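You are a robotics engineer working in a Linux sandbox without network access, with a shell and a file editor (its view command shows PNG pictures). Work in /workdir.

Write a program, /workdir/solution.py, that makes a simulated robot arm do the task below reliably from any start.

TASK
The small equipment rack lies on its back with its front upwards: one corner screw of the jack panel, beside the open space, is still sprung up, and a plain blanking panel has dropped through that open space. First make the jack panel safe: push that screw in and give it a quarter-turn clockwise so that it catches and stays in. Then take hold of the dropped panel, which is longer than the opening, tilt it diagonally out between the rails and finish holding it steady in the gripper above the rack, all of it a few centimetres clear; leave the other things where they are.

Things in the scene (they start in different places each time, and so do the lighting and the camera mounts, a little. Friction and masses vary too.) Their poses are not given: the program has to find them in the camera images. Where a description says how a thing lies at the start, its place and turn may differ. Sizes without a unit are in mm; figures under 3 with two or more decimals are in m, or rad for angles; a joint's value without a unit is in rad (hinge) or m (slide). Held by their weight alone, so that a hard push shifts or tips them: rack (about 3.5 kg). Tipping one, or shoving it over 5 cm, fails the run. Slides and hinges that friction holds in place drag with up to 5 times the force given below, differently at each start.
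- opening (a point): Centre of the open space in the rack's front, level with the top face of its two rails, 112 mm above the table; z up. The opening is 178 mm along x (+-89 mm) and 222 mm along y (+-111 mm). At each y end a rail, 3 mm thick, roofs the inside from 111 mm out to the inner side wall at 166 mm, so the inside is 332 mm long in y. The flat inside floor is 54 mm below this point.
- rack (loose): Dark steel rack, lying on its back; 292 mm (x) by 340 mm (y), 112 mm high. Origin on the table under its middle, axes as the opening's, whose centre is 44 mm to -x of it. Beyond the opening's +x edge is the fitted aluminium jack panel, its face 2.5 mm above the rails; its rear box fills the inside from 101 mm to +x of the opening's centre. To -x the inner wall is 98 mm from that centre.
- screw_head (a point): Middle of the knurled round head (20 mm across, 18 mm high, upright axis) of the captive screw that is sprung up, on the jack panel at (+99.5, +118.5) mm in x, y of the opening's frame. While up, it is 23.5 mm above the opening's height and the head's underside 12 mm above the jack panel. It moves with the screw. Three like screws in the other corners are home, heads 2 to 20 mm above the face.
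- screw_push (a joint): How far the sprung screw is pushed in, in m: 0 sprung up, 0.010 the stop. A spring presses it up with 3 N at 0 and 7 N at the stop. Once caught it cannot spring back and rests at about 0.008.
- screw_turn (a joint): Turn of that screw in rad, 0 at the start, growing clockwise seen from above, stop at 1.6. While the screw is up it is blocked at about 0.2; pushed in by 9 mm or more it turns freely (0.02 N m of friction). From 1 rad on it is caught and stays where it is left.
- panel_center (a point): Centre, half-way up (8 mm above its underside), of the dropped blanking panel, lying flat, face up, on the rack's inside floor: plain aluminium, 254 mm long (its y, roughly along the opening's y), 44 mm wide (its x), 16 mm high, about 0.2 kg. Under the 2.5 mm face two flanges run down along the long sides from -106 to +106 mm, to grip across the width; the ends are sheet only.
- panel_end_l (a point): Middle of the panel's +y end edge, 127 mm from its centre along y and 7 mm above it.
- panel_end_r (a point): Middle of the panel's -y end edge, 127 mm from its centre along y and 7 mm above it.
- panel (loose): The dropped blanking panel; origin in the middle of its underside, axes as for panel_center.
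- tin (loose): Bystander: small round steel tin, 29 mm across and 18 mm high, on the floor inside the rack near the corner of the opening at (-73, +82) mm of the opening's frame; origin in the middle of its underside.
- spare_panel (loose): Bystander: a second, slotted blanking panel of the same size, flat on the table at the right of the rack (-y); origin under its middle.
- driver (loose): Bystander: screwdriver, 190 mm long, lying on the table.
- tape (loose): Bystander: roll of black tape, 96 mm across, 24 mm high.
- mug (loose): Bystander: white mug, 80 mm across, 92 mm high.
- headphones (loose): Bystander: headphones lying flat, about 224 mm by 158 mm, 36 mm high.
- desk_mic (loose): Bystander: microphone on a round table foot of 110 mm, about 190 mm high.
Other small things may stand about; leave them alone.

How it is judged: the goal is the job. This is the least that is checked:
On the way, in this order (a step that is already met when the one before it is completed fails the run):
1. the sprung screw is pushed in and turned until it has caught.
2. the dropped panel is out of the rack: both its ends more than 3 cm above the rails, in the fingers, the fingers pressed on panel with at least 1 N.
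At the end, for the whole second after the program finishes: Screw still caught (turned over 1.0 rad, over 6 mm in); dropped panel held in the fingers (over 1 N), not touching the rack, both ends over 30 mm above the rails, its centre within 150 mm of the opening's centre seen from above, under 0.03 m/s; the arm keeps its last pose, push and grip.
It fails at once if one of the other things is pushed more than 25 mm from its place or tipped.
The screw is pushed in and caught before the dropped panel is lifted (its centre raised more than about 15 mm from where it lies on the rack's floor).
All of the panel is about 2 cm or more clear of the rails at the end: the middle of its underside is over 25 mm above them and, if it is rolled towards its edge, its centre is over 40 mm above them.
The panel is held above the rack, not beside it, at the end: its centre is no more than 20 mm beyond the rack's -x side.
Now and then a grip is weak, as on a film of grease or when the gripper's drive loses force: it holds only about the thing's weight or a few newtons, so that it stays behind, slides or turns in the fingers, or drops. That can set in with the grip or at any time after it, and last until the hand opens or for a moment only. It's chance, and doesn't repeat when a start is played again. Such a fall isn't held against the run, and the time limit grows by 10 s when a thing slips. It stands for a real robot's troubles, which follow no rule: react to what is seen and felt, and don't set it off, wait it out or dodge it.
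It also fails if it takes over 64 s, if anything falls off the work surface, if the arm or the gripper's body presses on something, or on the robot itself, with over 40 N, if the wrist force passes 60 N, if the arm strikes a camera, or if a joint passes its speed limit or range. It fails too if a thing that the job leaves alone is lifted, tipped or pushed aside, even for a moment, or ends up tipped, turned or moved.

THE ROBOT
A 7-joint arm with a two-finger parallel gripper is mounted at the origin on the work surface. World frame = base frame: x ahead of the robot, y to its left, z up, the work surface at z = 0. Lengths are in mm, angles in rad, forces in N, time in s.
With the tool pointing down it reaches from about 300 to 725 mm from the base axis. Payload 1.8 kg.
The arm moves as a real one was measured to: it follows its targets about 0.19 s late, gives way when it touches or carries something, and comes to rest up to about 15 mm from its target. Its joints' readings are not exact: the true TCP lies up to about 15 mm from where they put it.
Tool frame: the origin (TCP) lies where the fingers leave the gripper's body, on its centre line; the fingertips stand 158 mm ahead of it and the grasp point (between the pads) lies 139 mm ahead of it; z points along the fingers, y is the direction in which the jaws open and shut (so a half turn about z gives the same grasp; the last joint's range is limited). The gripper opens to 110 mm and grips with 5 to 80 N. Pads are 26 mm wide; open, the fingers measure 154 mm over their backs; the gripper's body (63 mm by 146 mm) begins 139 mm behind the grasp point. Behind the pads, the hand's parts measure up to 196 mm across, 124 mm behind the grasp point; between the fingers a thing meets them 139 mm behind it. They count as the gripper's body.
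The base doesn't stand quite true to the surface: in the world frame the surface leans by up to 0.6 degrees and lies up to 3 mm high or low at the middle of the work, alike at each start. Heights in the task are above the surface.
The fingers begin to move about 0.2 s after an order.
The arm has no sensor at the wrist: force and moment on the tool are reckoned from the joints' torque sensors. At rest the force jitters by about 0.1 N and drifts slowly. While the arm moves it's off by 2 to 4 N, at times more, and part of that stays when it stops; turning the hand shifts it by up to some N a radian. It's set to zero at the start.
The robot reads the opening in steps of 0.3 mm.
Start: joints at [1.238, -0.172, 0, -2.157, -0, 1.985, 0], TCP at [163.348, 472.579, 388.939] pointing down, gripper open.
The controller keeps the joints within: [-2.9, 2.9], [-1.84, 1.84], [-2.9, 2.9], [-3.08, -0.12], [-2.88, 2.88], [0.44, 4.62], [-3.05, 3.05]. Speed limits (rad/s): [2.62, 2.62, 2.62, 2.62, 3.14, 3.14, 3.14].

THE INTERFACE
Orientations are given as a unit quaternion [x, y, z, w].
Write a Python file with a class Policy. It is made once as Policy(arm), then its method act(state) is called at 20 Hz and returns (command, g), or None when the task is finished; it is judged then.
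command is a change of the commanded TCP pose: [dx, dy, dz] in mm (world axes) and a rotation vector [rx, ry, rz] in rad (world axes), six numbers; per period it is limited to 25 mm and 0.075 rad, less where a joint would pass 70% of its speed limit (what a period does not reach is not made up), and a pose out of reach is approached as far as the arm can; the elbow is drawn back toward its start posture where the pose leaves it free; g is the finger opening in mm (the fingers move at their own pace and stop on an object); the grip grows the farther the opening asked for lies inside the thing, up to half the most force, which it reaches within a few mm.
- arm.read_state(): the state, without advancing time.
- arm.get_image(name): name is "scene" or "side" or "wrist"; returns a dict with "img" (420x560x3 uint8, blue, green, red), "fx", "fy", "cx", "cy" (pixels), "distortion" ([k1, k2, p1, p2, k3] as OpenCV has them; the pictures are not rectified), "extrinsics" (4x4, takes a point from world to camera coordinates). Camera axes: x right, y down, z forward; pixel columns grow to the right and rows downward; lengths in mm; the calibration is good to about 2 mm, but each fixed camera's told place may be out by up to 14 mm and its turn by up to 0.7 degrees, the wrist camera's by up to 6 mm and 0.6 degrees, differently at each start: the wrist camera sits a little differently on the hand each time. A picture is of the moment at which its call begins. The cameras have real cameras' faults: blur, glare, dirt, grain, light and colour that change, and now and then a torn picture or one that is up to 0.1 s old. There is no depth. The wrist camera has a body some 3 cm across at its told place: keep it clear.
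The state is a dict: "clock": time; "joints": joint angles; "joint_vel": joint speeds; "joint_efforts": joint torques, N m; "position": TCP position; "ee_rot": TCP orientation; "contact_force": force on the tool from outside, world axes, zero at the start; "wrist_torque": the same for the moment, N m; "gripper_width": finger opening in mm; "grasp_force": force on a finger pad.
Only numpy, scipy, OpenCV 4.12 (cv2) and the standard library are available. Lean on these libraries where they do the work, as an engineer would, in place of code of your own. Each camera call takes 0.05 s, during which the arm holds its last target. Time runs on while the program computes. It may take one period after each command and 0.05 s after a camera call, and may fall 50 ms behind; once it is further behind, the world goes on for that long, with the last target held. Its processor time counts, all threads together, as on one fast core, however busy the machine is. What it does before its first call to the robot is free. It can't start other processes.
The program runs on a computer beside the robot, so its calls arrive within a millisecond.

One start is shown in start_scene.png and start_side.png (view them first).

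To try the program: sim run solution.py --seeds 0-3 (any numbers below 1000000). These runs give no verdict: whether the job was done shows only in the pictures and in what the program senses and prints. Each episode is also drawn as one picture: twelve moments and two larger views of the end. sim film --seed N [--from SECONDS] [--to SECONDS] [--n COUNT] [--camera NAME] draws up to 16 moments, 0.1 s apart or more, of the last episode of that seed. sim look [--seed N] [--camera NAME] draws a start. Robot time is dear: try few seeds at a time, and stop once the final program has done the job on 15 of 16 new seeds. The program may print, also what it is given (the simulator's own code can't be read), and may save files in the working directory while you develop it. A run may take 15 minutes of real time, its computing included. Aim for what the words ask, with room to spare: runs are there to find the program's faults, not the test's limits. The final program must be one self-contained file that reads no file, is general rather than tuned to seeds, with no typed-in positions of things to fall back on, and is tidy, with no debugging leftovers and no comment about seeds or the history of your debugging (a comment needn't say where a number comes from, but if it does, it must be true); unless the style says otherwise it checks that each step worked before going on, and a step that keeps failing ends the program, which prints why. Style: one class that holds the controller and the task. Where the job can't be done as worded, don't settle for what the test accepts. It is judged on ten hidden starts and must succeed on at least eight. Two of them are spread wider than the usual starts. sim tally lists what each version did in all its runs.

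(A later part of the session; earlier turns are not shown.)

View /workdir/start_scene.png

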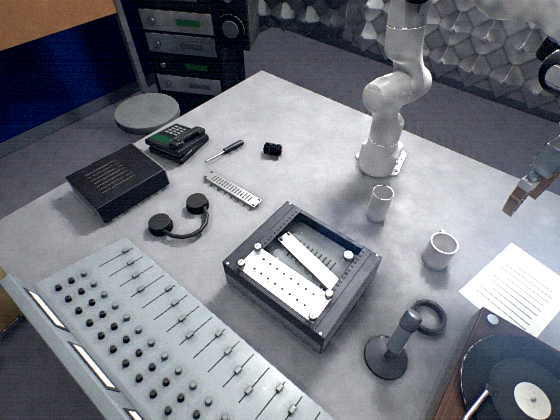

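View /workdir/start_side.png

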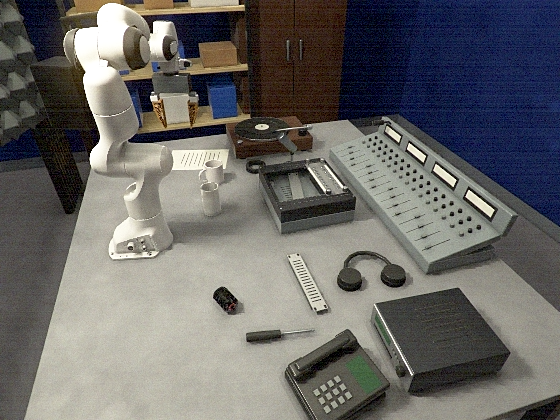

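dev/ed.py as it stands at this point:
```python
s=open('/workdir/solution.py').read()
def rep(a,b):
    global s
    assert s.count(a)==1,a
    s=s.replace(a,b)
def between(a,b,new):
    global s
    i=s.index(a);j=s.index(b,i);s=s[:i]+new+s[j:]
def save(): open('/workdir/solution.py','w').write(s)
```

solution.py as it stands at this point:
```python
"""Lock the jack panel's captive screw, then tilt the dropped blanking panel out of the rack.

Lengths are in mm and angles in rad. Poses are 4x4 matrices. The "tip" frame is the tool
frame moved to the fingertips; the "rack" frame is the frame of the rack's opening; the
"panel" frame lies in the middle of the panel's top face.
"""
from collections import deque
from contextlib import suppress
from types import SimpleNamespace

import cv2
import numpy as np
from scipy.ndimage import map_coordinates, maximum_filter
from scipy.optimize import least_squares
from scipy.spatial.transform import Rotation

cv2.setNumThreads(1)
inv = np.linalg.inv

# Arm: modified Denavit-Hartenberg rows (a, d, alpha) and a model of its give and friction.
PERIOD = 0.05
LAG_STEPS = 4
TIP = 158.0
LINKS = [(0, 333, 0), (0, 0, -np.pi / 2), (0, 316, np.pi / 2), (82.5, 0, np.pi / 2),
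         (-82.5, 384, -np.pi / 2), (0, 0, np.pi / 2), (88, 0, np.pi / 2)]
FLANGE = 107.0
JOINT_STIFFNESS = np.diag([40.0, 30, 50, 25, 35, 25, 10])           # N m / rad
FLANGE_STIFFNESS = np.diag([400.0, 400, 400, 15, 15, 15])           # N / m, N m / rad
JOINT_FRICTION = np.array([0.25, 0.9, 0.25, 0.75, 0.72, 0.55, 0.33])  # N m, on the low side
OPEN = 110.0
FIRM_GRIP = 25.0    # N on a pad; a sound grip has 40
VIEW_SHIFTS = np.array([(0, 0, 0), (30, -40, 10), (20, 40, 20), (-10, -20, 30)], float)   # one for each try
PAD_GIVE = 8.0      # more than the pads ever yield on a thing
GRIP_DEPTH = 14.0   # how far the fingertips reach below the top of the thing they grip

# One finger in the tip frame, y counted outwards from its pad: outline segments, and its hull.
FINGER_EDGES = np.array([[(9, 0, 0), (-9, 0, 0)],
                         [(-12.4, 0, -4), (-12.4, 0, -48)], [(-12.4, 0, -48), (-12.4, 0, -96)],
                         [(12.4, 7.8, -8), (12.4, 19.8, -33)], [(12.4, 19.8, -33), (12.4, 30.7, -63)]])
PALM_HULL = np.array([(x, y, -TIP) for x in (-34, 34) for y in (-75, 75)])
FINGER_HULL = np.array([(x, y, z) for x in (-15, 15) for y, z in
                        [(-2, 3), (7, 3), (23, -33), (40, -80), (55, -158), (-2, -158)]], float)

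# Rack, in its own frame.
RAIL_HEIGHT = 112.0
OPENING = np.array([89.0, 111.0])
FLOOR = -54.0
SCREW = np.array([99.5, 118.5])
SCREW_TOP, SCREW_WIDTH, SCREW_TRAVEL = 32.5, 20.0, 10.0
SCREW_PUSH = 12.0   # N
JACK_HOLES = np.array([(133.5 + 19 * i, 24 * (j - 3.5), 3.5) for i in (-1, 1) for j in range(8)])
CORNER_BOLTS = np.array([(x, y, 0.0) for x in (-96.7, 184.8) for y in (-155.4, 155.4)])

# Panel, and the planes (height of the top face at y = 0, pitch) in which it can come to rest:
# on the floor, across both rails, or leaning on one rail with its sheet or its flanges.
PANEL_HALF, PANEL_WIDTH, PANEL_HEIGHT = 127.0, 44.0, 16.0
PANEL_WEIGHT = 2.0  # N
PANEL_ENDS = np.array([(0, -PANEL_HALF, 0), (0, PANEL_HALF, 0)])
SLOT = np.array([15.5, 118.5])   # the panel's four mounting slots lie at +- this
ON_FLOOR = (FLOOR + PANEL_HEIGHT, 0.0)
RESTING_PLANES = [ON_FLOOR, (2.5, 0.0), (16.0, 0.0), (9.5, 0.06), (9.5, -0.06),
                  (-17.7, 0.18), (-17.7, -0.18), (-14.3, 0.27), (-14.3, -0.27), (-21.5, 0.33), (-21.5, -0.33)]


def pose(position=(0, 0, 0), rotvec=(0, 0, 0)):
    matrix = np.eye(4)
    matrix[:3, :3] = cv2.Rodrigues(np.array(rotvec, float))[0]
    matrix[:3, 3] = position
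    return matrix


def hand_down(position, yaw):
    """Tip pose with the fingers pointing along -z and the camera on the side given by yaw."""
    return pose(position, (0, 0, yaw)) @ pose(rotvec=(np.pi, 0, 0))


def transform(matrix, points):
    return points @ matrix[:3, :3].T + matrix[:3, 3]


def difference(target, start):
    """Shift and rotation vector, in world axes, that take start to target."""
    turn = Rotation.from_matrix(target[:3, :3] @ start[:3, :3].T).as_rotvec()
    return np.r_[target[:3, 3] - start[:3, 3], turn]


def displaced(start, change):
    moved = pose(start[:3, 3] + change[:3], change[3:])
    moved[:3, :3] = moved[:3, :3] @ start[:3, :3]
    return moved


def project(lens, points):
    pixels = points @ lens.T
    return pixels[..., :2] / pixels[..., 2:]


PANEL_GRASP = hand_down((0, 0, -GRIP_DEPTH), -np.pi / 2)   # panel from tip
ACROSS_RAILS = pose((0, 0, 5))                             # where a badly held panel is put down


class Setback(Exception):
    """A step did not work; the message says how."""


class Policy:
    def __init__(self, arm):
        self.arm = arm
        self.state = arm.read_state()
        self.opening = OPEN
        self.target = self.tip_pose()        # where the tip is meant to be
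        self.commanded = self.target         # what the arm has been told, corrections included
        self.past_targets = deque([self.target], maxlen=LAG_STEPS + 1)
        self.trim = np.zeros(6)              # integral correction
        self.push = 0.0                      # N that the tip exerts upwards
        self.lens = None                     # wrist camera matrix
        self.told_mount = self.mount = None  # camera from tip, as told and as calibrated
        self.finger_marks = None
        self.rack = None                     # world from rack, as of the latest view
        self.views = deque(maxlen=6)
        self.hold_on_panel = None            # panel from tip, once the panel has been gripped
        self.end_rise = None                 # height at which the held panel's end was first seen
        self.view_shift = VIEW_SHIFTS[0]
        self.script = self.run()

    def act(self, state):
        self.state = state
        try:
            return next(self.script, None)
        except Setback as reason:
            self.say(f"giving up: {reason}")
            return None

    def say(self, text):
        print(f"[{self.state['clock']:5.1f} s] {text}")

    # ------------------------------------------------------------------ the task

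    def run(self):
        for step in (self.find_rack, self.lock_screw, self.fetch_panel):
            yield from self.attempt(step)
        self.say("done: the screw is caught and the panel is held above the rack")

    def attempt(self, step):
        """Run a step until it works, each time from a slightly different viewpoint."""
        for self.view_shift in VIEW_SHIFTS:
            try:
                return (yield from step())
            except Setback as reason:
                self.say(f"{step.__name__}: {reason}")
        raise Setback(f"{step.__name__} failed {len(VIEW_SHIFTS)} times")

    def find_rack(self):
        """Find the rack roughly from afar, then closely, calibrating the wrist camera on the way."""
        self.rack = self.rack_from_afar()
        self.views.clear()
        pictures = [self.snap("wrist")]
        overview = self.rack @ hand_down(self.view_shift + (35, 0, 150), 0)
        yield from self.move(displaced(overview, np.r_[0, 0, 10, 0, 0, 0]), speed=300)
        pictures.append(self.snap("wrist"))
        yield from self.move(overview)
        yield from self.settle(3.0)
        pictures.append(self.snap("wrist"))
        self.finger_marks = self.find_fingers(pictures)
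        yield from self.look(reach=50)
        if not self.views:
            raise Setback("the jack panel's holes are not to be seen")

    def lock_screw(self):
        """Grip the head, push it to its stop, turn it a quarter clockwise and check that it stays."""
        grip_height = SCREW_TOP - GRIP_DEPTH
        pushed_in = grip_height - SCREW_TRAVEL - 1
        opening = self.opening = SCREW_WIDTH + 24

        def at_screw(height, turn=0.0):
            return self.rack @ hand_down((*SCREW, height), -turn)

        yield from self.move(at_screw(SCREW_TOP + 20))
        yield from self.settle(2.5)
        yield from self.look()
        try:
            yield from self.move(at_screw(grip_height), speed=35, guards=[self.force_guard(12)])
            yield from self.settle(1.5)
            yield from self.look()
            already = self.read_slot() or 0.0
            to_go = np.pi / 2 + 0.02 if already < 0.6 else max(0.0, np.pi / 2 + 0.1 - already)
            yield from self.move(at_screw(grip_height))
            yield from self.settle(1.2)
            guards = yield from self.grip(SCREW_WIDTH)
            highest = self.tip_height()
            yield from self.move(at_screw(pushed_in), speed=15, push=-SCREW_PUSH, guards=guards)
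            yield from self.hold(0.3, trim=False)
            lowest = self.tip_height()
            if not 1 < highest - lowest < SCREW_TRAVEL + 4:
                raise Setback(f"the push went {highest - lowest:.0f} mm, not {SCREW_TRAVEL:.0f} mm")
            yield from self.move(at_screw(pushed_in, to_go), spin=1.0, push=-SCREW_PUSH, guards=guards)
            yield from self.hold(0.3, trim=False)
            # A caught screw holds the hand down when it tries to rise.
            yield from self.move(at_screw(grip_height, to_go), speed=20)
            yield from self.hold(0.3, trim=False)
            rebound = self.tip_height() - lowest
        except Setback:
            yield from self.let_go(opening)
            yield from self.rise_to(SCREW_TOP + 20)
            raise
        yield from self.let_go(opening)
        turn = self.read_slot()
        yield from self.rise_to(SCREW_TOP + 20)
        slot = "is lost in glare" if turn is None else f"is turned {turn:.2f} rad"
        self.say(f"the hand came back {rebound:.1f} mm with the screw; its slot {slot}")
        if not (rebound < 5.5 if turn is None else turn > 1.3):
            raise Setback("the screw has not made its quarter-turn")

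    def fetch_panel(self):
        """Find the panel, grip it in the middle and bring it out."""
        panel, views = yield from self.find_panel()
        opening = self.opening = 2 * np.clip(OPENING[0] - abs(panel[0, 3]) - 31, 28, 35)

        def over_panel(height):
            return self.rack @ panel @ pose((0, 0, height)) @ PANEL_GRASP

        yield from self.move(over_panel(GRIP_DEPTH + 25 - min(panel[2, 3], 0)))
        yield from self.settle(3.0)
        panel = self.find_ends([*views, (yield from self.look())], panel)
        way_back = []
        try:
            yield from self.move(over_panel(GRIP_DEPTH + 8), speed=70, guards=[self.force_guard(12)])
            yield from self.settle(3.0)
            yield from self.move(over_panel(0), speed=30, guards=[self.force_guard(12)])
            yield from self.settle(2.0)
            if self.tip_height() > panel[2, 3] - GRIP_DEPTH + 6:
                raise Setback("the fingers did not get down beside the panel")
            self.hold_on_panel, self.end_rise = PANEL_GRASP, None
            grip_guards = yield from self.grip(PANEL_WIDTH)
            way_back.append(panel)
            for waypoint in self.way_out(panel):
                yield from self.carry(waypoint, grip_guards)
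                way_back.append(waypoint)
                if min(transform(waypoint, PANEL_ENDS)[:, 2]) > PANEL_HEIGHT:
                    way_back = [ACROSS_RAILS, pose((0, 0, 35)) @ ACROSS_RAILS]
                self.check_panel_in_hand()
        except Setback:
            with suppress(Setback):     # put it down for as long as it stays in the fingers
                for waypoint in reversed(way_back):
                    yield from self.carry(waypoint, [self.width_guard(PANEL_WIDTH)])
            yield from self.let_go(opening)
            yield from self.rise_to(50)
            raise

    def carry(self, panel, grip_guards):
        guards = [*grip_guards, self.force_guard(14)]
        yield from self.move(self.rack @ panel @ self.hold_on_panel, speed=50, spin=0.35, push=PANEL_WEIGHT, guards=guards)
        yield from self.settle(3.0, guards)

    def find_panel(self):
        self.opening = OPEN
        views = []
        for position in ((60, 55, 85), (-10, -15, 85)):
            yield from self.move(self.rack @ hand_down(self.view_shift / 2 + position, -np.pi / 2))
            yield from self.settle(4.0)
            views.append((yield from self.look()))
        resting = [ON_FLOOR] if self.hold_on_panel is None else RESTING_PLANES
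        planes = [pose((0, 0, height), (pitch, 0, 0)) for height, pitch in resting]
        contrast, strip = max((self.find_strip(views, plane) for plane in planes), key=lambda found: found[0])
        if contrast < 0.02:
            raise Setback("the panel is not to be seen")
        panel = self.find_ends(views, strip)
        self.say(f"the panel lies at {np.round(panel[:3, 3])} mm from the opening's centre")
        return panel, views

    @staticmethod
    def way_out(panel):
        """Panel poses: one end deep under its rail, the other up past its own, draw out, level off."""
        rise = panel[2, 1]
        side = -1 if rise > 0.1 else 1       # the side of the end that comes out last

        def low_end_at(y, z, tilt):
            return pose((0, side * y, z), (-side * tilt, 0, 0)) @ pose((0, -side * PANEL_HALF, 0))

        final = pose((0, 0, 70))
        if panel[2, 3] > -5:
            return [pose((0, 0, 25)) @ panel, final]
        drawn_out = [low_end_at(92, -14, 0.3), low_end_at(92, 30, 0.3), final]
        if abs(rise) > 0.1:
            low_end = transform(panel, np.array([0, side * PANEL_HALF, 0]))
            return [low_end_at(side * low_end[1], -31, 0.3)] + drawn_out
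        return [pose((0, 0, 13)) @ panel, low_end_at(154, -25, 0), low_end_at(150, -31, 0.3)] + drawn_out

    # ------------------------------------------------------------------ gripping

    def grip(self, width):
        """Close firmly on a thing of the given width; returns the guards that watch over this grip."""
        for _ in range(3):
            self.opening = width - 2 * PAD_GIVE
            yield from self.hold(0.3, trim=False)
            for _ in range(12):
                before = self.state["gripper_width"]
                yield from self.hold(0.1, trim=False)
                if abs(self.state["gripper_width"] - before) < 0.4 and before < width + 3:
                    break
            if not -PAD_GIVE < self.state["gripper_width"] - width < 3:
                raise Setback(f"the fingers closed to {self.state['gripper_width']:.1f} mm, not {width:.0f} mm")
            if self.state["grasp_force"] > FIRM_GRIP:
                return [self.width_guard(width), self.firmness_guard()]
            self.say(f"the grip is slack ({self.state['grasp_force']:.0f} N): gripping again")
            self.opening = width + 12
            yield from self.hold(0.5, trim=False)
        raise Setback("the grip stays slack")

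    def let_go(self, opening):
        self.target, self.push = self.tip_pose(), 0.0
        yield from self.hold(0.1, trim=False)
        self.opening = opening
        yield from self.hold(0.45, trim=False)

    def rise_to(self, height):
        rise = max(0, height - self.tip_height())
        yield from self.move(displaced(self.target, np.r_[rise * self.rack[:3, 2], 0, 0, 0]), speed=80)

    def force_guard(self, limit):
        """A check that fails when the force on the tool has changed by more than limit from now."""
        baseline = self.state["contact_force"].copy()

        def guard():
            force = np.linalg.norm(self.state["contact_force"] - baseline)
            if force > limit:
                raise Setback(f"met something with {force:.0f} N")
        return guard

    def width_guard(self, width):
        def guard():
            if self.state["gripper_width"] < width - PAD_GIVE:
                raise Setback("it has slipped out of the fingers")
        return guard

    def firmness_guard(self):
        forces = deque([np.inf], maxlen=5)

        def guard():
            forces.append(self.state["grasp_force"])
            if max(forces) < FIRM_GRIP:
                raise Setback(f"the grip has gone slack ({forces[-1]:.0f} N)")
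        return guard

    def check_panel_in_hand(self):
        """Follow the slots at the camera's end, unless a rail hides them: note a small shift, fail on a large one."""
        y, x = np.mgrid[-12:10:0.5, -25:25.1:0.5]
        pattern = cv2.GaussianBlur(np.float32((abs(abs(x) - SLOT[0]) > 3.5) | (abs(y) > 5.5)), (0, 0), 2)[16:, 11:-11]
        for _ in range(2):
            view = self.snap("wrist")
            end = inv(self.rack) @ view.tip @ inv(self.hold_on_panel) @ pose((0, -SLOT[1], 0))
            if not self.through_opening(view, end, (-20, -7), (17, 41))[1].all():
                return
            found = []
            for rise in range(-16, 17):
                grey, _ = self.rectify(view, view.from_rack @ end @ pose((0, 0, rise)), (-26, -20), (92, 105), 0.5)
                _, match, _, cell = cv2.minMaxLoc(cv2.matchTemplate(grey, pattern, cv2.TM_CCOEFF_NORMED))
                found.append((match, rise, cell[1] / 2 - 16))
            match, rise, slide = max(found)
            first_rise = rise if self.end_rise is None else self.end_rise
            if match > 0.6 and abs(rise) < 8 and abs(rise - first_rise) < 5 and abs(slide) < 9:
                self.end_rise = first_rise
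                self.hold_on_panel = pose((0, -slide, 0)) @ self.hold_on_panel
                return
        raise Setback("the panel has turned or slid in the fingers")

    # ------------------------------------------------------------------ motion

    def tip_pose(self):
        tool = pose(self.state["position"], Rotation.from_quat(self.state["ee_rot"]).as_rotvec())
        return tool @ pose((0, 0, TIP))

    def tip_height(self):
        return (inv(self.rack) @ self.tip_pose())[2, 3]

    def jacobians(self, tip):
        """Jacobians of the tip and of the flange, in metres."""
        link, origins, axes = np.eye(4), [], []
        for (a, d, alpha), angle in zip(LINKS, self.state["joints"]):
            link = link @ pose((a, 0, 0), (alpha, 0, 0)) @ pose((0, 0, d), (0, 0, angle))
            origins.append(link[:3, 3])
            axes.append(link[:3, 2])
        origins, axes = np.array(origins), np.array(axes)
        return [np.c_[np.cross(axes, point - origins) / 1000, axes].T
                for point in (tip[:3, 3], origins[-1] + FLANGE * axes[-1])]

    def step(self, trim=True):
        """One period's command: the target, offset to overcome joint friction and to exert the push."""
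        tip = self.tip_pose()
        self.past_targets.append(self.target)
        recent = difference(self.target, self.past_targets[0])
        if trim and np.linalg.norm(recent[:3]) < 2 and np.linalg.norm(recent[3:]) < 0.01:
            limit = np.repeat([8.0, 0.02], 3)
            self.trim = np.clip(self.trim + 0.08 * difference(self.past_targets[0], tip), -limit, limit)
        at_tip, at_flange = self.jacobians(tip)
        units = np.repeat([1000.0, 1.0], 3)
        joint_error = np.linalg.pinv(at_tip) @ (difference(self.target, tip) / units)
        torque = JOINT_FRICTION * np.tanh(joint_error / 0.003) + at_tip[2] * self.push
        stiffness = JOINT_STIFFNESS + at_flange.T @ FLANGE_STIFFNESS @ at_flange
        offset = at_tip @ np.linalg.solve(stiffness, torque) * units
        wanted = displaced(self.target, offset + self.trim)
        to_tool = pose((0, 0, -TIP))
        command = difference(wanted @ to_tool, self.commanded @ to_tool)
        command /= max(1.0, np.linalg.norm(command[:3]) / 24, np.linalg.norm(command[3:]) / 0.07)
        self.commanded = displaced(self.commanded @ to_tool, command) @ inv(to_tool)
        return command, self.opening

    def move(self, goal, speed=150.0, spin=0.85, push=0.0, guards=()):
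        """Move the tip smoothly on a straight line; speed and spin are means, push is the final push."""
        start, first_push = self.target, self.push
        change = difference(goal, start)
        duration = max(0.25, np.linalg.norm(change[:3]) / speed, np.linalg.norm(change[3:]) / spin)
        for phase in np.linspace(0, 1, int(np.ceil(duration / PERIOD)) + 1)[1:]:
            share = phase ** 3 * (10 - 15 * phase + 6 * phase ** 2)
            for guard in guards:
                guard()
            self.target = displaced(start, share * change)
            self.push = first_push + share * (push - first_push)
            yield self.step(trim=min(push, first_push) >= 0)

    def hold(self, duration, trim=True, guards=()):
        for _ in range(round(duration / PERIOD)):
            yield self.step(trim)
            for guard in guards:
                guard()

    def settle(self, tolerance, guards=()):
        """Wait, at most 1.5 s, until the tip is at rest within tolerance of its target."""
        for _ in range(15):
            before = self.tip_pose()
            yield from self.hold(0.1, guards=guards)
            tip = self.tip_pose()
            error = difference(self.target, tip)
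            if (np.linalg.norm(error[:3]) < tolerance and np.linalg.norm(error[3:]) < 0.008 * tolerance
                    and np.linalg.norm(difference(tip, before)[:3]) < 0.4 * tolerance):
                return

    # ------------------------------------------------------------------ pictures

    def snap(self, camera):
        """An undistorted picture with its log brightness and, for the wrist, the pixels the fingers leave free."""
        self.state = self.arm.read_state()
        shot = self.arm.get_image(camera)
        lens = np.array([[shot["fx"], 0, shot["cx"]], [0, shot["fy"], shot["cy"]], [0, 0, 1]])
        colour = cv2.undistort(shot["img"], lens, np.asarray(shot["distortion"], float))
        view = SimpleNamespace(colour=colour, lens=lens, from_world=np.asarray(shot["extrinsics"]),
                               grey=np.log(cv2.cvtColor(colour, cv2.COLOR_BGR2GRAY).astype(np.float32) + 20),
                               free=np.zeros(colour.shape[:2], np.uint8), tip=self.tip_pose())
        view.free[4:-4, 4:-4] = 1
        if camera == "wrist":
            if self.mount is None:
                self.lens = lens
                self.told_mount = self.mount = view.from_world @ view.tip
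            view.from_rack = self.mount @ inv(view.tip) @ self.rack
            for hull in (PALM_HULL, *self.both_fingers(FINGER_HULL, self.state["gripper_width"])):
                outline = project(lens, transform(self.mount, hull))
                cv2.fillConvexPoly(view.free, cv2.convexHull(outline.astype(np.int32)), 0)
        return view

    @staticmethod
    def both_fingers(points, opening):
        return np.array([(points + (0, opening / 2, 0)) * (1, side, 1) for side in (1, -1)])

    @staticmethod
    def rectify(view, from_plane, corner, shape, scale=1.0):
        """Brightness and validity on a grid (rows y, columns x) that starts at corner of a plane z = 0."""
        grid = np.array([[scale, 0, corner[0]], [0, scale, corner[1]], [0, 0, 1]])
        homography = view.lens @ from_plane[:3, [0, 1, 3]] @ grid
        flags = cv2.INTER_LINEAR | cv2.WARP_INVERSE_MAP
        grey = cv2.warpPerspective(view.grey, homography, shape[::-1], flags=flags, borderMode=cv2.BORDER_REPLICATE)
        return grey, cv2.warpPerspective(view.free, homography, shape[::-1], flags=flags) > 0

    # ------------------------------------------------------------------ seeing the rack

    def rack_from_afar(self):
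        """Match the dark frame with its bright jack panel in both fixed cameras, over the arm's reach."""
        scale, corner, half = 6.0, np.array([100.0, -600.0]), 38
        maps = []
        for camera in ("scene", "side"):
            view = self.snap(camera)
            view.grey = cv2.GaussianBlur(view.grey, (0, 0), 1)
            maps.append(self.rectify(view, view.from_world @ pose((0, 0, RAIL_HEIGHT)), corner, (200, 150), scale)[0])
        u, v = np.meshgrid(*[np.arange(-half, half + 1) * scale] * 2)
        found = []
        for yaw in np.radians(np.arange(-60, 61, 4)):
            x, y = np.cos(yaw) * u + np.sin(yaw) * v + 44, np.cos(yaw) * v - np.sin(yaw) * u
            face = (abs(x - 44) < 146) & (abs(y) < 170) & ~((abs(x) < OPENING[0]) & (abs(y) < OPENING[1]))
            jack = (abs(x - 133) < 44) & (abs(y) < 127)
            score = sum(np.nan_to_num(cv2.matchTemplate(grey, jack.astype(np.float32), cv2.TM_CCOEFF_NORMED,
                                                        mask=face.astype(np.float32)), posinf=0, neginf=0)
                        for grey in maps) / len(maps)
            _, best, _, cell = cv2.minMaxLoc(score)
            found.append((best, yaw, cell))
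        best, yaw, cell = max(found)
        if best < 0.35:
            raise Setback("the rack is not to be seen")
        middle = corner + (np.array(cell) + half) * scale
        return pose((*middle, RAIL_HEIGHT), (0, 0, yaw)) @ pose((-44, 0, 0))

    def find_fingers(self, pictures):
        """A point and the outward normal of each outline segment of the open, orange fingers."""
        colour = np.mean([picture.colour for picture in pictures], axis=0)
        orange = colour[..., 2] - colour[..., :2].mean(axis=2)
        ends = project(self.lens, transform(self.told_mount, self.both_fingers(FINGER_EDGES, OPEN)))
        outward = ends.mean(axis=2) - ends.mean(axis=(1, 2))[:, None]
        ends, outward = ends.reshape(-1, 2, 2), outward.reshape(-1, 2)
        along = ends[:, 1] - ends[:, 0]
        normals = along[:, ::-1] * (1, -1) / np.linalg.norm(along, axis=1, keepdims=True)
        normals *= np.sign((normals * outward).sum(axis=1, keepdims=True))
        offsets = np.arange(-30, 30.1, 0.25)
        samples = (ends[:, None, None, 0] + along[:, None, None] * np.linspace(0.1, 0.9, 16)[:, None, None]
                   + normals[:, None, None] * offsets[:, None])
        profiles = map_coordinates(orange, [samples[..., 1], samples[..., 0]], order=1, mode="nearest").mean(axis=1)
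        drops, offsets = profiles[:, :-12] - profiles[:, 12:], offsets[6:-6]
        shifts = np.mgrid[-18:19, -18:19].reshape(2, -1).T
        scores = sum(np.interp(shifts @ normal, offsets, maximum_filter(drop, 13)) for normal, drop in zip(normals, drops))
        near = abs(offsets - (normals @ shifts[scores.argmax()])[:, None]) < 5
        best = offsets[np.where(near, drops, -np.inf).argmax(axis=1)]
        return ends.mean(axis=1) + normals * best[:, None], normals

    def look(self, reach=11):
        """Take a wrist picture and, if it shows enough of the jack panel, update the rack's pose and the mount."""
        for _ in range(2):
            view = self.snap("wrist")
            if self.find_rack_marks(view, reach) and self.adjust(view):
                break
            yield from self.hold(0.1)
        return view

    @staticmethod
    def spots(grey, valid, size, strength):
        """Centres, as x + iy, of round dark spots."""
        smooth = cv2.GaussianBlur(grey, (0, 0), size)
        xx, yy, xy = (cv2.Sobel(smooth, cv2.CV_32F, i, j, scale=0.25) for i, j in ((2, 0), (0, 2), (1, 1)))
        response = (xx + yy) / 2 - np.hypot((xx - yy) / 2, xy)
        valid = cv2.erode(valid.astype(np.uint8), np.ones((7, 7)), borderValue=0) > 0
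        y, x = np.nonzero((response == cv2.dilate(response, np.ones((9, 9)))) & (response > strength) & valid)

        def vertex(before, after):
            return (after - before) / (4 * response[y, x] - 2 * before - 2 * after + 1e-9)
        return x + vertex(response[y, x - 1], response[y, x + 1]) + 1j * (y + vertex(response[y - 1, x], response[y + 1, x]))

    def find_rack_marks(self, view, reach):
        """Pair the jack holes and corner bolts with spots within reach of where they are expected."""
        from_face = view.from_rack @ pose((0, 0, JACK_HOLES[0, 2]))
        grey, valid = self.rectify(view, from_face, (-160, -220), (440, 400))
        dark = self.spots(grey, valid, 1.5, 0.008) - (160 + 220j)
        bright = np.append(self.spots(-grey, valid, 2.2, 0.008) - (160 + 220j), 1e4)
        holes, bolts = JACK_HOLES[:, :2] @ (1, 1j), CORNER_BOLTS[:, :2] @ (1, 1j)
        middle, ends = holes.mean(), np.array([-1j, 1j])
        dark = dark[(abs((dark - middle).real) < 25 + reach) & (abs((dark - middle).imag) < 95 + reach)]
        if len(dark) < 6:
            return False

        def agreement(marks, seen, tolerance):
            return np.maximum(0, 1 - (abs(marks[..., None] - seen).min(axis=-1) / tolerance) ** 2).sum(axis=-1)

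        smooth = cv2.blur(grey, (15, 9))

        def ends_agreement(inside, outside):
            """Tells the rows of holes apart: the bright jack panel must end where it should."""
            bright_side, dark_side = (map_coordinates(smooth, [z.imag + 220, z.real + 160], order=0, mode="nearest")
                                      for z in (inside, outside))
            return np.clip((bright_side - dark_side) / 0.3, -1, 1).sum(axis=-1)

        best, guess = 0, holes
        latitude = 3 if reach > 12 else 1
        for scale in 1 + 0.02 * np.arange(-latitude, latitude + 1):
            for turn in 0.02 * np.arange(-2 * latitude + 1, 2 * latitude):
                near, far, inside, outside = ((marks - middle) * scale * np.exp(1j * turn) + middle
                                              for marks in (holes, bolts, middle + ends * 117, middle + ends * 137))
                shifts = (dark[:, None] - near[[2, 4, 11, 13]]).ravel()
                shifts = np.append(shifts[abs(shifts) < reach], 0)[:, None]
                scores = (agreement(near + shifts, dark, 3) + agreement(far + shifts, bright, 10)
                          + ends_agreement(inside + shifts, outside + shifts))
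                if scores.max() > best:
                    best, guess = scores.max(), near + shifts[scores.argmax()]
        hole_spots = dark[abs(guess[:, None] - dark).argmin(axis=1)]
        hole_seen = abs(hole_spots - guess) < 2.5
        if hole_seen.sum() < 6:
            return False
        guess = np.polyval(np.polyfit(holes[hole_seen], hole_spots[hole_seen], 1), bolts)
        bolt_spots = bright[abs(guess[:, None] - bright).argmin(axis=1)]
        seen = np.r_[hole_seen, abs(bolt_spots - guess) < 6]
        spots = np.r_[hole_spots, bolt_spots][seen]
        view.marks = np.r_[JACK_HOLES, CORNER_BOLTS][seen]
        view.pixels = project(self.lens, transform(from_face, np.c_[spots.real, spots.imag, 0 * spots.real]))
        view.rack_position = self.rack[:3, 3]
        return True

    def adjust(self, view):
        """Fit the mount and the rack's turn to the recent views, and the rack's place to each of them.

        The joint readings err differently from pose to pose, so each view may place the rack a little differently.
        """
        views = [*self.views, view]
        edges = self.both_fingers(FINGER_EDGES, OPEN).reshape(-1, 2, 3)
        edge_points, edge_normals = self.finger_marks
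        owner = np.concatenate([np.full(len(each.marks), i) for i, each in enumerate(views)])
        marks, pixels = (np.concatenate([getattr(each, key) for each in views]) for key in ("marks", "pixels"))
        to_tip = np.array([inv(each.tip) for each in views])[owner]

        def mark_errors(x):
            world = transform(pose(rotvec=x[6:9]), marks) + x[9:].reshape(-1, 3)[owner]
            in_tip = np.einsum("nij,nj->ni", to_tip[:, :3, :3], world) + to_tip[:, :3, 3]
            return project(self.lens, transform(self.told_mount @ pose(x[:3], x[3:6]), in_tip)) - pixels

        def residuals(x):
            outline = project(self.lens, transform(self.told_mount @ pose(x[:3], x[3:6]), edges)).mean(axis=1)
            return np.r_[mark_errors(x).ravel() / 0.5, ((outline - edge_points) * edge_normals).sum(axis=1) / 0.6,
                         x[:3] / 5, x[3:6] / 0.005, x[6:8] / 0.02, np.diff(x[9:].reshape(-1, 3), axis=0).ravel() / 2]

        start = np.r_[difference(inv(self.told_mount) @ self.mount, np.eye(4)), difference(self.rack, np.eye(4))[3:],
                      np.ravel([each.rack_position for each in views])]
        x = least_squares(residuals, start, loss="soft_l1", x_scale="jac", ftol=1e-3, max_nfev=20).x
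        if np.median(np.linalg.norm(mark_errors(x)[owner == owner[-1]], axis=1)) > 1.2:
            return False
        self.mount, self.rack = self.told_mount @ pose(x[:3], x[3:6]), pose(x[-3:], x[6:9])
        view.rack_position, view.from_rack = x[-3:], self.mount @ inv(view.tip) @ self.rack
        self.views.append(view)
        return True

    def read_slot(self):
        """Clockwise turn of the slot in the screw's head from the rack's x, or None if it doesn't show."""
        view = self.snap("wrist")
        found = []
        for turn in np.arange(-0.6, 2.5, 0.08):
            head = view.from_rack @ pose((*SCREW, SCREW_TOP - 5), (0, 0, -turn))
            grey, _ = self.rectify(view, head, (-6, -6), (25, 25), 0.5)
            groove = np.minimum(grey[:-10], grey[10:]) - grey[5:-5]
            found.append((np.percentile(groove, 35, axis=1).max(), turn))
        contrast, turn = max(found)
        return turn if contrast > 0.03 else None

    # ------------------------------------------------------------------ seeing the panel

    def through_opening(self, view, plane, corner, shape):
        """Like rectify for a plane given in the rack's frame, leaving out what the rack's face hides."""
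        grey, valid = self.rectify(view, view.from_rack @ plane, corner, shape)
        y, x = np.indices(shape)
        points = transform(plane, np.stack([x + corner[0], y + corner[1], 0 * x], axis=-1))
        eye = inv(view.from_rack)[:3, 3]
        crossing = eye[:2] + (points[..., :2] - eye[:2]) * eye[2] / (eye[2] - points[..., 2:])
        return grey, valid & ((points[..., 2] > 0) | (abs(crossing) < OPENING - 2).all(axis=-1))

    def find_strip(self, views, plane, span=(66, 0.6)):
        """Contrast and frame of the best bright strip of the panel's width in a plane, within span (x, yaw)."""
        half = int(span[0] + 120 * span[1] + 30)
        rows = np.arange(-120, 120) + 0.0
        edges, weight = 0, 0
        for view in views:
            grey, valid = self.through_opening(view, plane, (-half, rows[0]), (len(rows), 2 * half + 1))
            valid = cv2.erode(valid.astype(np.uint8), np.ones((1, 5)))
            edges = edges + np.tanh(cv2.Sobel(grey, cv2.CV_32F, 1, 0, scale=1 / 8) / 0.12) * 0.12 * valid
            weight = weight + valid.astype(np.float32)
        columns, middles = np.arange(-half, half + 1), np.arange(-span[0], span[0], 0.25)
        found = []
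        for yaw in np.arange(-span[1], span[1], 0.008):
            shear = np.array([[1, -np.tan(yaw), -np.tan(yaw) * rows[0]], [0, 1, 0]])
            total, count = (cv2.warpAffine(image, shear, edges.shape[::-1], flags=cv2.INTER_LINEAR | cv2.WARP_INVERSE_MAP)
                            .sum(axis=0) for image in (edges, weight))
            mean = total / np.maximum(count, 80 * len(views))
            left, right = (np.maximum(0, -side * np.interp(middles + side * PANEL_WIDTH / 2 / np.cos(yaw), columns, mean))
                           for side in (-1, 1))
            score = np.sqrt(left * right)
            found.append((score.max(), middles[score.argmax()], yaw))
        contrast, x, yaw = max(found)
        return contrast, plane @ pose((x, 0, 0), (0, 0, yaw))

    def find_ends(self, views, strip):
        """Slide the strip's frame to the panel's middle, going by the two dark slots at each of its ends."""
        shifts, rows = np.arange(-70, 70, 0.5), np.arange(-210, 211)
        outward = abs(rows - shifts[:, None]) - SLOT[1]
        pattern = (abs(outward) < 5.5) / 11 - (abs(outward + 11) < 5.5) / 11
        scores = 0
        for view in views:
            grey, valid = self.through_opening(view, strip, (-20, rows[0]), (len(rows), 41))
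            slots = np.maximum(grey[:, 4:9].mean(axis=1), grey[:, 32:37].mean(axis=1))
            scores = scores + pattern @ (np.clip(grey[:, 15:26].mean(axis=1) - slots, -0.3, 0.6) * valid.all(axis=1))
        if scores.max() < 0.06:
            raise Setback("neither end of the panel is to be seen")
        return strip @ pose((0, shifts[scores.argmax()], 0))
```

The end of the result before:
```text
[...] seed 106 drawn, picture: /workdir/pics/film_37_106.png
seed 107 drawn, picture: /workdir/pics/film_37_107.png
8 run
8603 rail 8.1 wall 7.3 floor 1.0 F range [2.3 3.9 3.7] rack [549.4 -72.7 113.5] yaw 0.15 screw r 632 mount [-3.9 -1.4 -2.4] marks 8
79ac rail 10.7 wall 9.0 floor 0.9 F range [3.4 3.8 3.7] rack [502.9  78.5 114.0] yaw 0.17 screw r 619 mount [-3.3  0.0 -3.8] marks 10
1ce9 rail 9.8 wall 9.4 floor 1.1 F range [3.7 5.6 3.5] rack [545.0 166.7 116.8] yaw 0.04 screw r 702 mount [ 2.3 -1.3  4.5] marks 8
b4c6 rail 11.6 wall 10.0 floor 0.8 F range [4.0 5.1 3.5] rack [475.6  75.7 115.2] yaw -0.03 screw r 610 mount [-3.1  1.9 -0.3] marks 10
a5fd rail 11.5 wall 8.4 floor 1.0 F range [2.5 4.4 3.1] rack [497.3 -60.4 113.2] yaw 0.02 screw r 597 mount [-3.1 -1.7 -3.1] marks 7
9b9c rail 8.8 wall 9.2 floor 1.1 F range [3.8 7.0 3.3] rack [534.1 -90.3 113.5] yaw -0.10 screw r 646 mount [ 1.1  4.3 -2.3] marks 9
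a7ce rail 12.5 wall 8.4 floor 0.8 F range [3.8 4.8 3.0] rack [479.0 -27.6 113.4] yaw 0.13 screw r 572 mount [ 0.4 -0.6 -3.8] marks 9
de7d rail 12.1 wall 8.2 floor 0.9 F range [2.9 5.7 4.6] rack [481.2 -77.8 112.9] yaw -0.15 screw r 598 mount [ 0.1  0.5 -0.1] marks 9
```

```bash
cd /workdir/dev; python3 - <<'E'
from ed import *
rep('''            already = self.read_slot() or 0.0
            to_go = np.pi / 2 + 0.02 if already < 0.6 else max(0.0, np.pi / 2 + 0.1 - already)
''','''            already_turned = self.read_slot() or 1.0
''')
rep('''            yield from self.move(at_screw(pushed_in, to_go)''','''            was_caught = highest - lowest < SCREW_TRAVEL / 2     # by an earlier try that fell short
            to_go = np.clip(SCREW_TURN + 0.1 - already_turned, 0, 0.8) if was_caught else SCREW_TURN
            yield from self.move(at_screw(pushed_in, to_go)''')
rep("already_turned = self.read_slot() or 1.0","already_turned = self.read_slot() or SCREW_CATCH")
rep("SCREW_PUSH = 12.0   # N\n","SCREW_PUSH = 12.0   # N\nSCREW_CATCH, SCREW_TURN = 1.0, 1.59\n")
rep('''OPEN = 110.0
FIRM_GRIP = 25.0    # N on a pad; a sound grip has 40
VIEW_SHIFTS = np.array([(0, 0, 0), (30, -40, 10), (20, 40, 20), (-10, -20, 30)], float)   # one for each try
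PAD_GIVE = 8.0      # more than the pads ever yield on a thing
GRIP_DEPTH = 14.0   # how far the fingertips reach below the top of the thing they grip

# One finger in the tip frame, y counted outwards from its pad: outline segments, and its hull.
''','''
# Each try at a step looks from a place shifted by one of these.
VIEW_SHIFTS = np.array([(0, 0, 0), (30, -40, 10), (20, 40, 20), (-10, -20, 30)], float)

# Gripper.
OPEN = 110.0
FIRM_GRIP = 25.0    # N on a pad; a sound grip has 40
PAD_GIVE = 8.0      # allowance for the pads yielding on a thing
GRIP_DEPTH = 14.0   # how far the fingertips reach below the top of the thing they grip

# The hand as the wrist camera sees it, in the tip frame; a finger's y counts outwards from its pad.
''')
between("    def find_rack_marks","    def adjust",'''    def find_rack_marks(self, view, reach):
        """Pair the jack holes and corner bolts with spots within reach of where they are expected."""
        from_face = view.from_rack @ pose((0, 0, JACK_HOLES[0, 2]))
        corner = -160 - 220j
        grey, valid = self.rectify(view, from_face, (corner.real, corner.imag), (440, 400))
        holes, bolts = (marks[:, :2] @ (1, 1j) - corner for marks in (JACK_HOLES, CORNER_BOLTS))
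        dark = self.spots(grey, valid, 1.5)
        dark = dark[abs(dark[:, None] - holes).min(axis=1) < reach + 12]
        bright = np.append(self.spots(-grey, valid, 2.2), 1e4)      # the far one keeps the list from being empty
        if len(dark) < 6:
            return False
        guess = self.place_holes(grey, holes, bolts, dark, bright, reach)
        hole_spots = dark[abs(guess[:, None] - dark).argmin(axis=1)]
        hole_seen = abs(hole_spots - guess) < 2.5
        if hole_seen.sum() < 6:
            return False
        guess = np.polyval(np.polyfit(holes[hole_seen], hole_spots[hole_seen], 1), bolts)
        bolt_spots = bright[abs(guess[:, None] - bright).argmin(axis=1)]
        seen = np.r_[hole_seen, abs(bolt_spots - guess) < 6]
        spots = np.r_[hole_spots, bolt_spots][seen] + corner
        view.marks = np.r_[JACK_HOLES, CORNER_BOLTS][seen]
        view.pixels = project(self.lens, transform(from_face, np.c_[spots.real, spots.imag, 0 * spots.real]))
        view.rack_position = self.rack[:3, 3]
        return True

    @staticmethod
    def place_holes(grey, holes, bolts, dark, bright, reach):
        """Shift, turn and scale the grid of holes onto the dark spots.

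        The bolts and the two ends of the bright jack panel keep the grid from matching one row off.
        """
        smooth = cv2.blur(grey, (15, 9))
        middle, ends = holes.mean(), np.array([-1j, 1j])

        def agreement(marks, seen, tolerance):
            return np.maximum(0, 1 - (abs(marks[..., None] - seen).min(axis=-1) / tolerance) ** 2).sum(axis=-1)

        def brightness(points):
            return map_coordinates(smooth, [points.imag, points.real], order=0, mode="nearest")

        best, guess = 0, holes
        latitude = 3 if reach > 12 else 1
        for scale in 1 + 0.02 * np.arange(-latitude, latitude + 1):
            for turn in 0.02 * np.arange(-2 * latitude + 1, 2 * latitude):
                near, far, inside, outside = ((marks - middle) * scale * np.exp(1j * turn) + middle
                                              for marks in (holes, bolts, middle + ends * 117, middle + ends * 137))
                shifts = (dark[:, None] - near[[2, 4, 11, 13]]).ravel()
                shifts = np.append(shifts[abs(shifts) < reach], 0)[:, None]
                steps = np.clip((brightness(inside + shifts) - brightness(outside + shifts)) / 0.3, -1, 1)
                scores = agreement(near + shifts, dark, 3) + agreement(far + shifts, bright, 10) + steps.sum(axis=1)
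                if scores.max() > best:
                    best, guess = scores.max(), near + shifts[scores.argmax()]
        return guess

''')
rep("def spots(grey, valid, size, strength)","def spots(grey, valid, size)")
rep("(response > strength)","(response > 0.008)")
rep('''        return x + vertex(response[y, x - 1], response[y, x + 1]) + 1j * (y + vertex(response[y - 1, x], response[y + 1, x]))
''','''        return (x + vertex(response[y, x - 1], response[y, x + 1])
                + 1j * (y + vertex(response[y - 1, x], response[y + 1, x])))
''')
between("    def find_strip","    def find_ends",'''    def find_strip(self, views, plane):
        """Contrast and frame of the best bright strip of the panel's width in a plane."""
        rows, columns, middles = np.arange(-120, 120), np.arange(-168, 169), np.arange(-66, 66, 0.25)
        edges, weight = 0, 0
        for view in views:
            grey, valid = self.through_opening(view, plane, (columns[0], rows[0]), (len(rows), len(columns)))
            valid = cv2.erode(valid.astype(np.uint8), np.ones((1, 5)))
            edges = edges + np.tanh(cv2.Sobel(grey, cv2.CV_32F, 1, 0, scale=1 / 8) / 0.12) * 0.12 * valid
            weight = weight + valid.astype(np.float32)
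        found = []
        for yaw in np.arange(-0.6, 0.6, 0.008):
            shear = np.array([[1, -np.tan(yaw), -np.tan(yaw) * rows[0]], [0, 1, 0]])
            total, count = (cv2.warpAffine(image, shear, edges.shape[::-1], flags=SAMPLING).sum(axis=0)
                            for image in (edges, weight))
            mean, half = total / np.maximum(count, 80 * len(views)), PANEL_WIDTH / 2 / np.cos(yaw)
            left, right = (np.maximum(0, -side * np.interp(middles + side * half, columns, mean)) for side in (-1, 1))
            score = np.sqrt(left * right)
            found.append((score.max(), middles[score.argmax()], yaw))
        contrast, x, yaw = max(found)
        return contrast, plane @ pose((x, 0, 0), (0, 0, yaw))

''')
rep('''        flags = cv2.INTER_LINEAR | cv2.WARP_INVERSE_MAP
''','')
s_=None
import ed
ed.s=ed.s.replace("flags=flags","flags=SAMPLING")
rep("inv = np.linalg.inv\n","inv = np.linalg.inv\nSAMPLING = cv2.INTER_LINEAR | cv2.WARP_INVERSE_MAP\n")
rep('''        yield from self.move(self.rack @ panel @ self.hold_on_panel, speed=50, spin=0.35, push=PANEL_WEIGHT, guards=guards)
''','''        goal = self.rack @ panel @ self.hold_on_panel
        yield from self.move(goal, speed=50, spin=0.35, push=PANEL_WEIGHT, guards=guards)
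''')
rep('''        scores = sum(np.interp(shifts @ normal, offsets, maximum_filter(drop, 13)) for normal, drop in zip(normals, drops))
''','''        scores = sum(np.interp(shifts @ normal, offsets, maximum_filter(drop, 13))
                     for normal, drop in zip(normals, drops))
''')
rep('''    def find_panel(self):
''','''    def find_panel(self):
        """The panel's pose in the rack's frame, and the two views it was found in."""
''')
rep("    def carry(self, panel, grip_guards):\n","    def carry(self, panel, grip_guards):\n        \"\"\"Bring the held panel to a pose in the rack's frame.\"\"\"\n")
save()
E
cd ..; awk 'length>120{print FILENAME": "FNR}' solution.py; sim run solution.py --seeds 2000-2007
```

```text
seed 2000: ran (58.89 s, 2.54 s of it while the program computed)
  peaks (forces smoothed over 0.04 s; joint_speed as a share of its limit): {'wrist_N': 17.01, 'joint_speed': 0.44}
  printed:
    [ 13.6 s] the hand came back 3.4 mm with the screw; its slot is lost in glare
    [ 16.2 s] the panel lies at [ -7.  14. -38.] mm from the opening's centre
    [ 22.7 s] fetch_panel: the grip has gone slack (17 N)
    [ 25.2 s] the panel lies at [  4.  13. -38.] mm from the opening's centre
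    [ 41.5 s] fetch_panel: the panel has turned or slid in the fingers
    [ 44.0 s] the panel lies at [  4.  13. -38.] mm from the opening's centre
    [ 49.4 s] the grip is slack (7 N): gripping again
    [ 57.5 s] done: the screw is caught and the panel is held above the rack
seed 2001: ran (27.72 s, 0.33 s of it while the program computed)
  peaks (forces smoothed over 0.04 s; joint_speed as a share of its limit): {'wrist_N': 16.84, 'joint_speed': 0.44}
  printed:
    [ 12.2 s] the hand came back 3.4 mm with the screw; its slot is turned 1.40 rad
    [ 14.8 s] the panel lies at [ 14. -16. -38.] mm from the opening's centre
    [ 26.4 s] done: the screw is caught and the panel is held above the rack
seed 2002: ran (40.82 s, 1.47 s of it while the program computed)
  peaks (forces smoothed over 0.04 s; joint_speed as a share of its limit): {'wrist_N': 16.39, 'joint_speed': 0.43}
  printed:
    [ 13.3 s] the hand came back 3.5 mm with the screw; its slot is turned 1.56 rad
    [ 16.1 s] the panel lies at [  5.  10. -38.] mm from the opening's centre
    [ 24.4 s] fetch_panel: the grip has gone slack (24 N)
    [ 26.8 s] the panel lies at [  5.   8. -38.] mm from the opening's centre
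    [ 39.5 s] done: the screw is caught and the panel is held above the rack
seed 2003: ran (28.56 s, 0.31 s of it while the program computed)
  peaks (forces smoothed over 0.04 s; joint_speed as a share of its limit): {'wrist_N': 15.67, 'joint_speed': 0.43}
  printed:
    [ 13.1 s] the hand came back 3.5 mm with the screw; its slot is lost in glare
    [ 15.6 s] the panel lies at [ -3.  -5. -38.] mm from the opening's centre
    [ 27.2 s] done: the screw is caught and the panel is held above the rack
seed 2004: ran (27.62 s, 0.32 s of it while the program computed)
  peaks (forces smoothed over 0.04 s; joint_speed as a share of its limit): {'wrist_N': 16.58, 'joint_speed': 0.44}
  printed:
    [ 12.5 s] the hand came back 3.4 mm with the screw; its slot is turned 1.56 rad
    [ 15.1 s] the panel lies at [ -3.  12. -38.] mm from the opening's centre
    [ 26.3 s] done: the screw is caught and the panel is held above the rack
seed 2005: ran (27.27 s, 0.32 s of it while the program computed)
  peaks (forces smoothed over 0.04 s; joint_speed as a share of its limit): {'wrist_N': 16.77, 'joint_speed': 0.44}
  printed:
    [ 12.1 s] the hand came back 3.4 mm with the screw; its slot is turned 1.64 rad
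    [ 14.7 s] the panel lies at [ -7.   4. -38.] mm from the opening's centre
    [ 25.9 s] done: the screw is caught and the panel is held above the rack
seed 2006: ran (31.02 s, 0.32 s of it while the program computed)
  peaks (forces smoothed over 0.04 s; joint_speed as a share of its limit): {'wrist_N': 15.28, 'joint_speed': 0.43}
  printed:
    [ 14.0 s] the hand came back 3.5 mm with the screw; its slot is lost in glare
    [ 16.7 s] the panel lies at [ 10. -15. -38.] mm from the opening's centre
    [ 21.0 s] the grip is slack (17 N): gripping again
    [ 29.7 s] done: the screw is caught and the panel is held above the rack
seed 2007: ran (28.27 s, 0.32 s of it while the program computed)
  peaks (forces smoothed over 0.04 s; joint_speed as a share of its limit): {'wrist_N': 16.91, 'joint_speed': 0.44}
  printed:
    [ 12.5 s] the hand came back 3.4 mm with the screw; its slot is turned 1.56 rad
    [ 15.1 s] the panel lies at [ 11. -15. -38.] mm from the opening's centre
    [ 26.9 s] done: the screw is caught and the panel is held above the rack
seed 2000 drawn, picture: /workdir/pics/film_45_2000.png
seed 2001 drawn, picture: /workdir/pics/film_45_2001.png
seed 2002 drawn, picture: /workdir/pics/film_45_2002.png
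seed 2003 drawn, picture: /workdir/pics/film_45_2003.png
seed 2004 drawn, picture: /workdir/pics/film_45_2004.png
seed 2005 drawn, picture: /workdir/pics/film_45_2005.png
seed 2006 drawn, picture: /workdir/pics/film_45_2006.png
seed 2007 drawn, picture: /workdir/pics/film_45_2007.png
8 run
```

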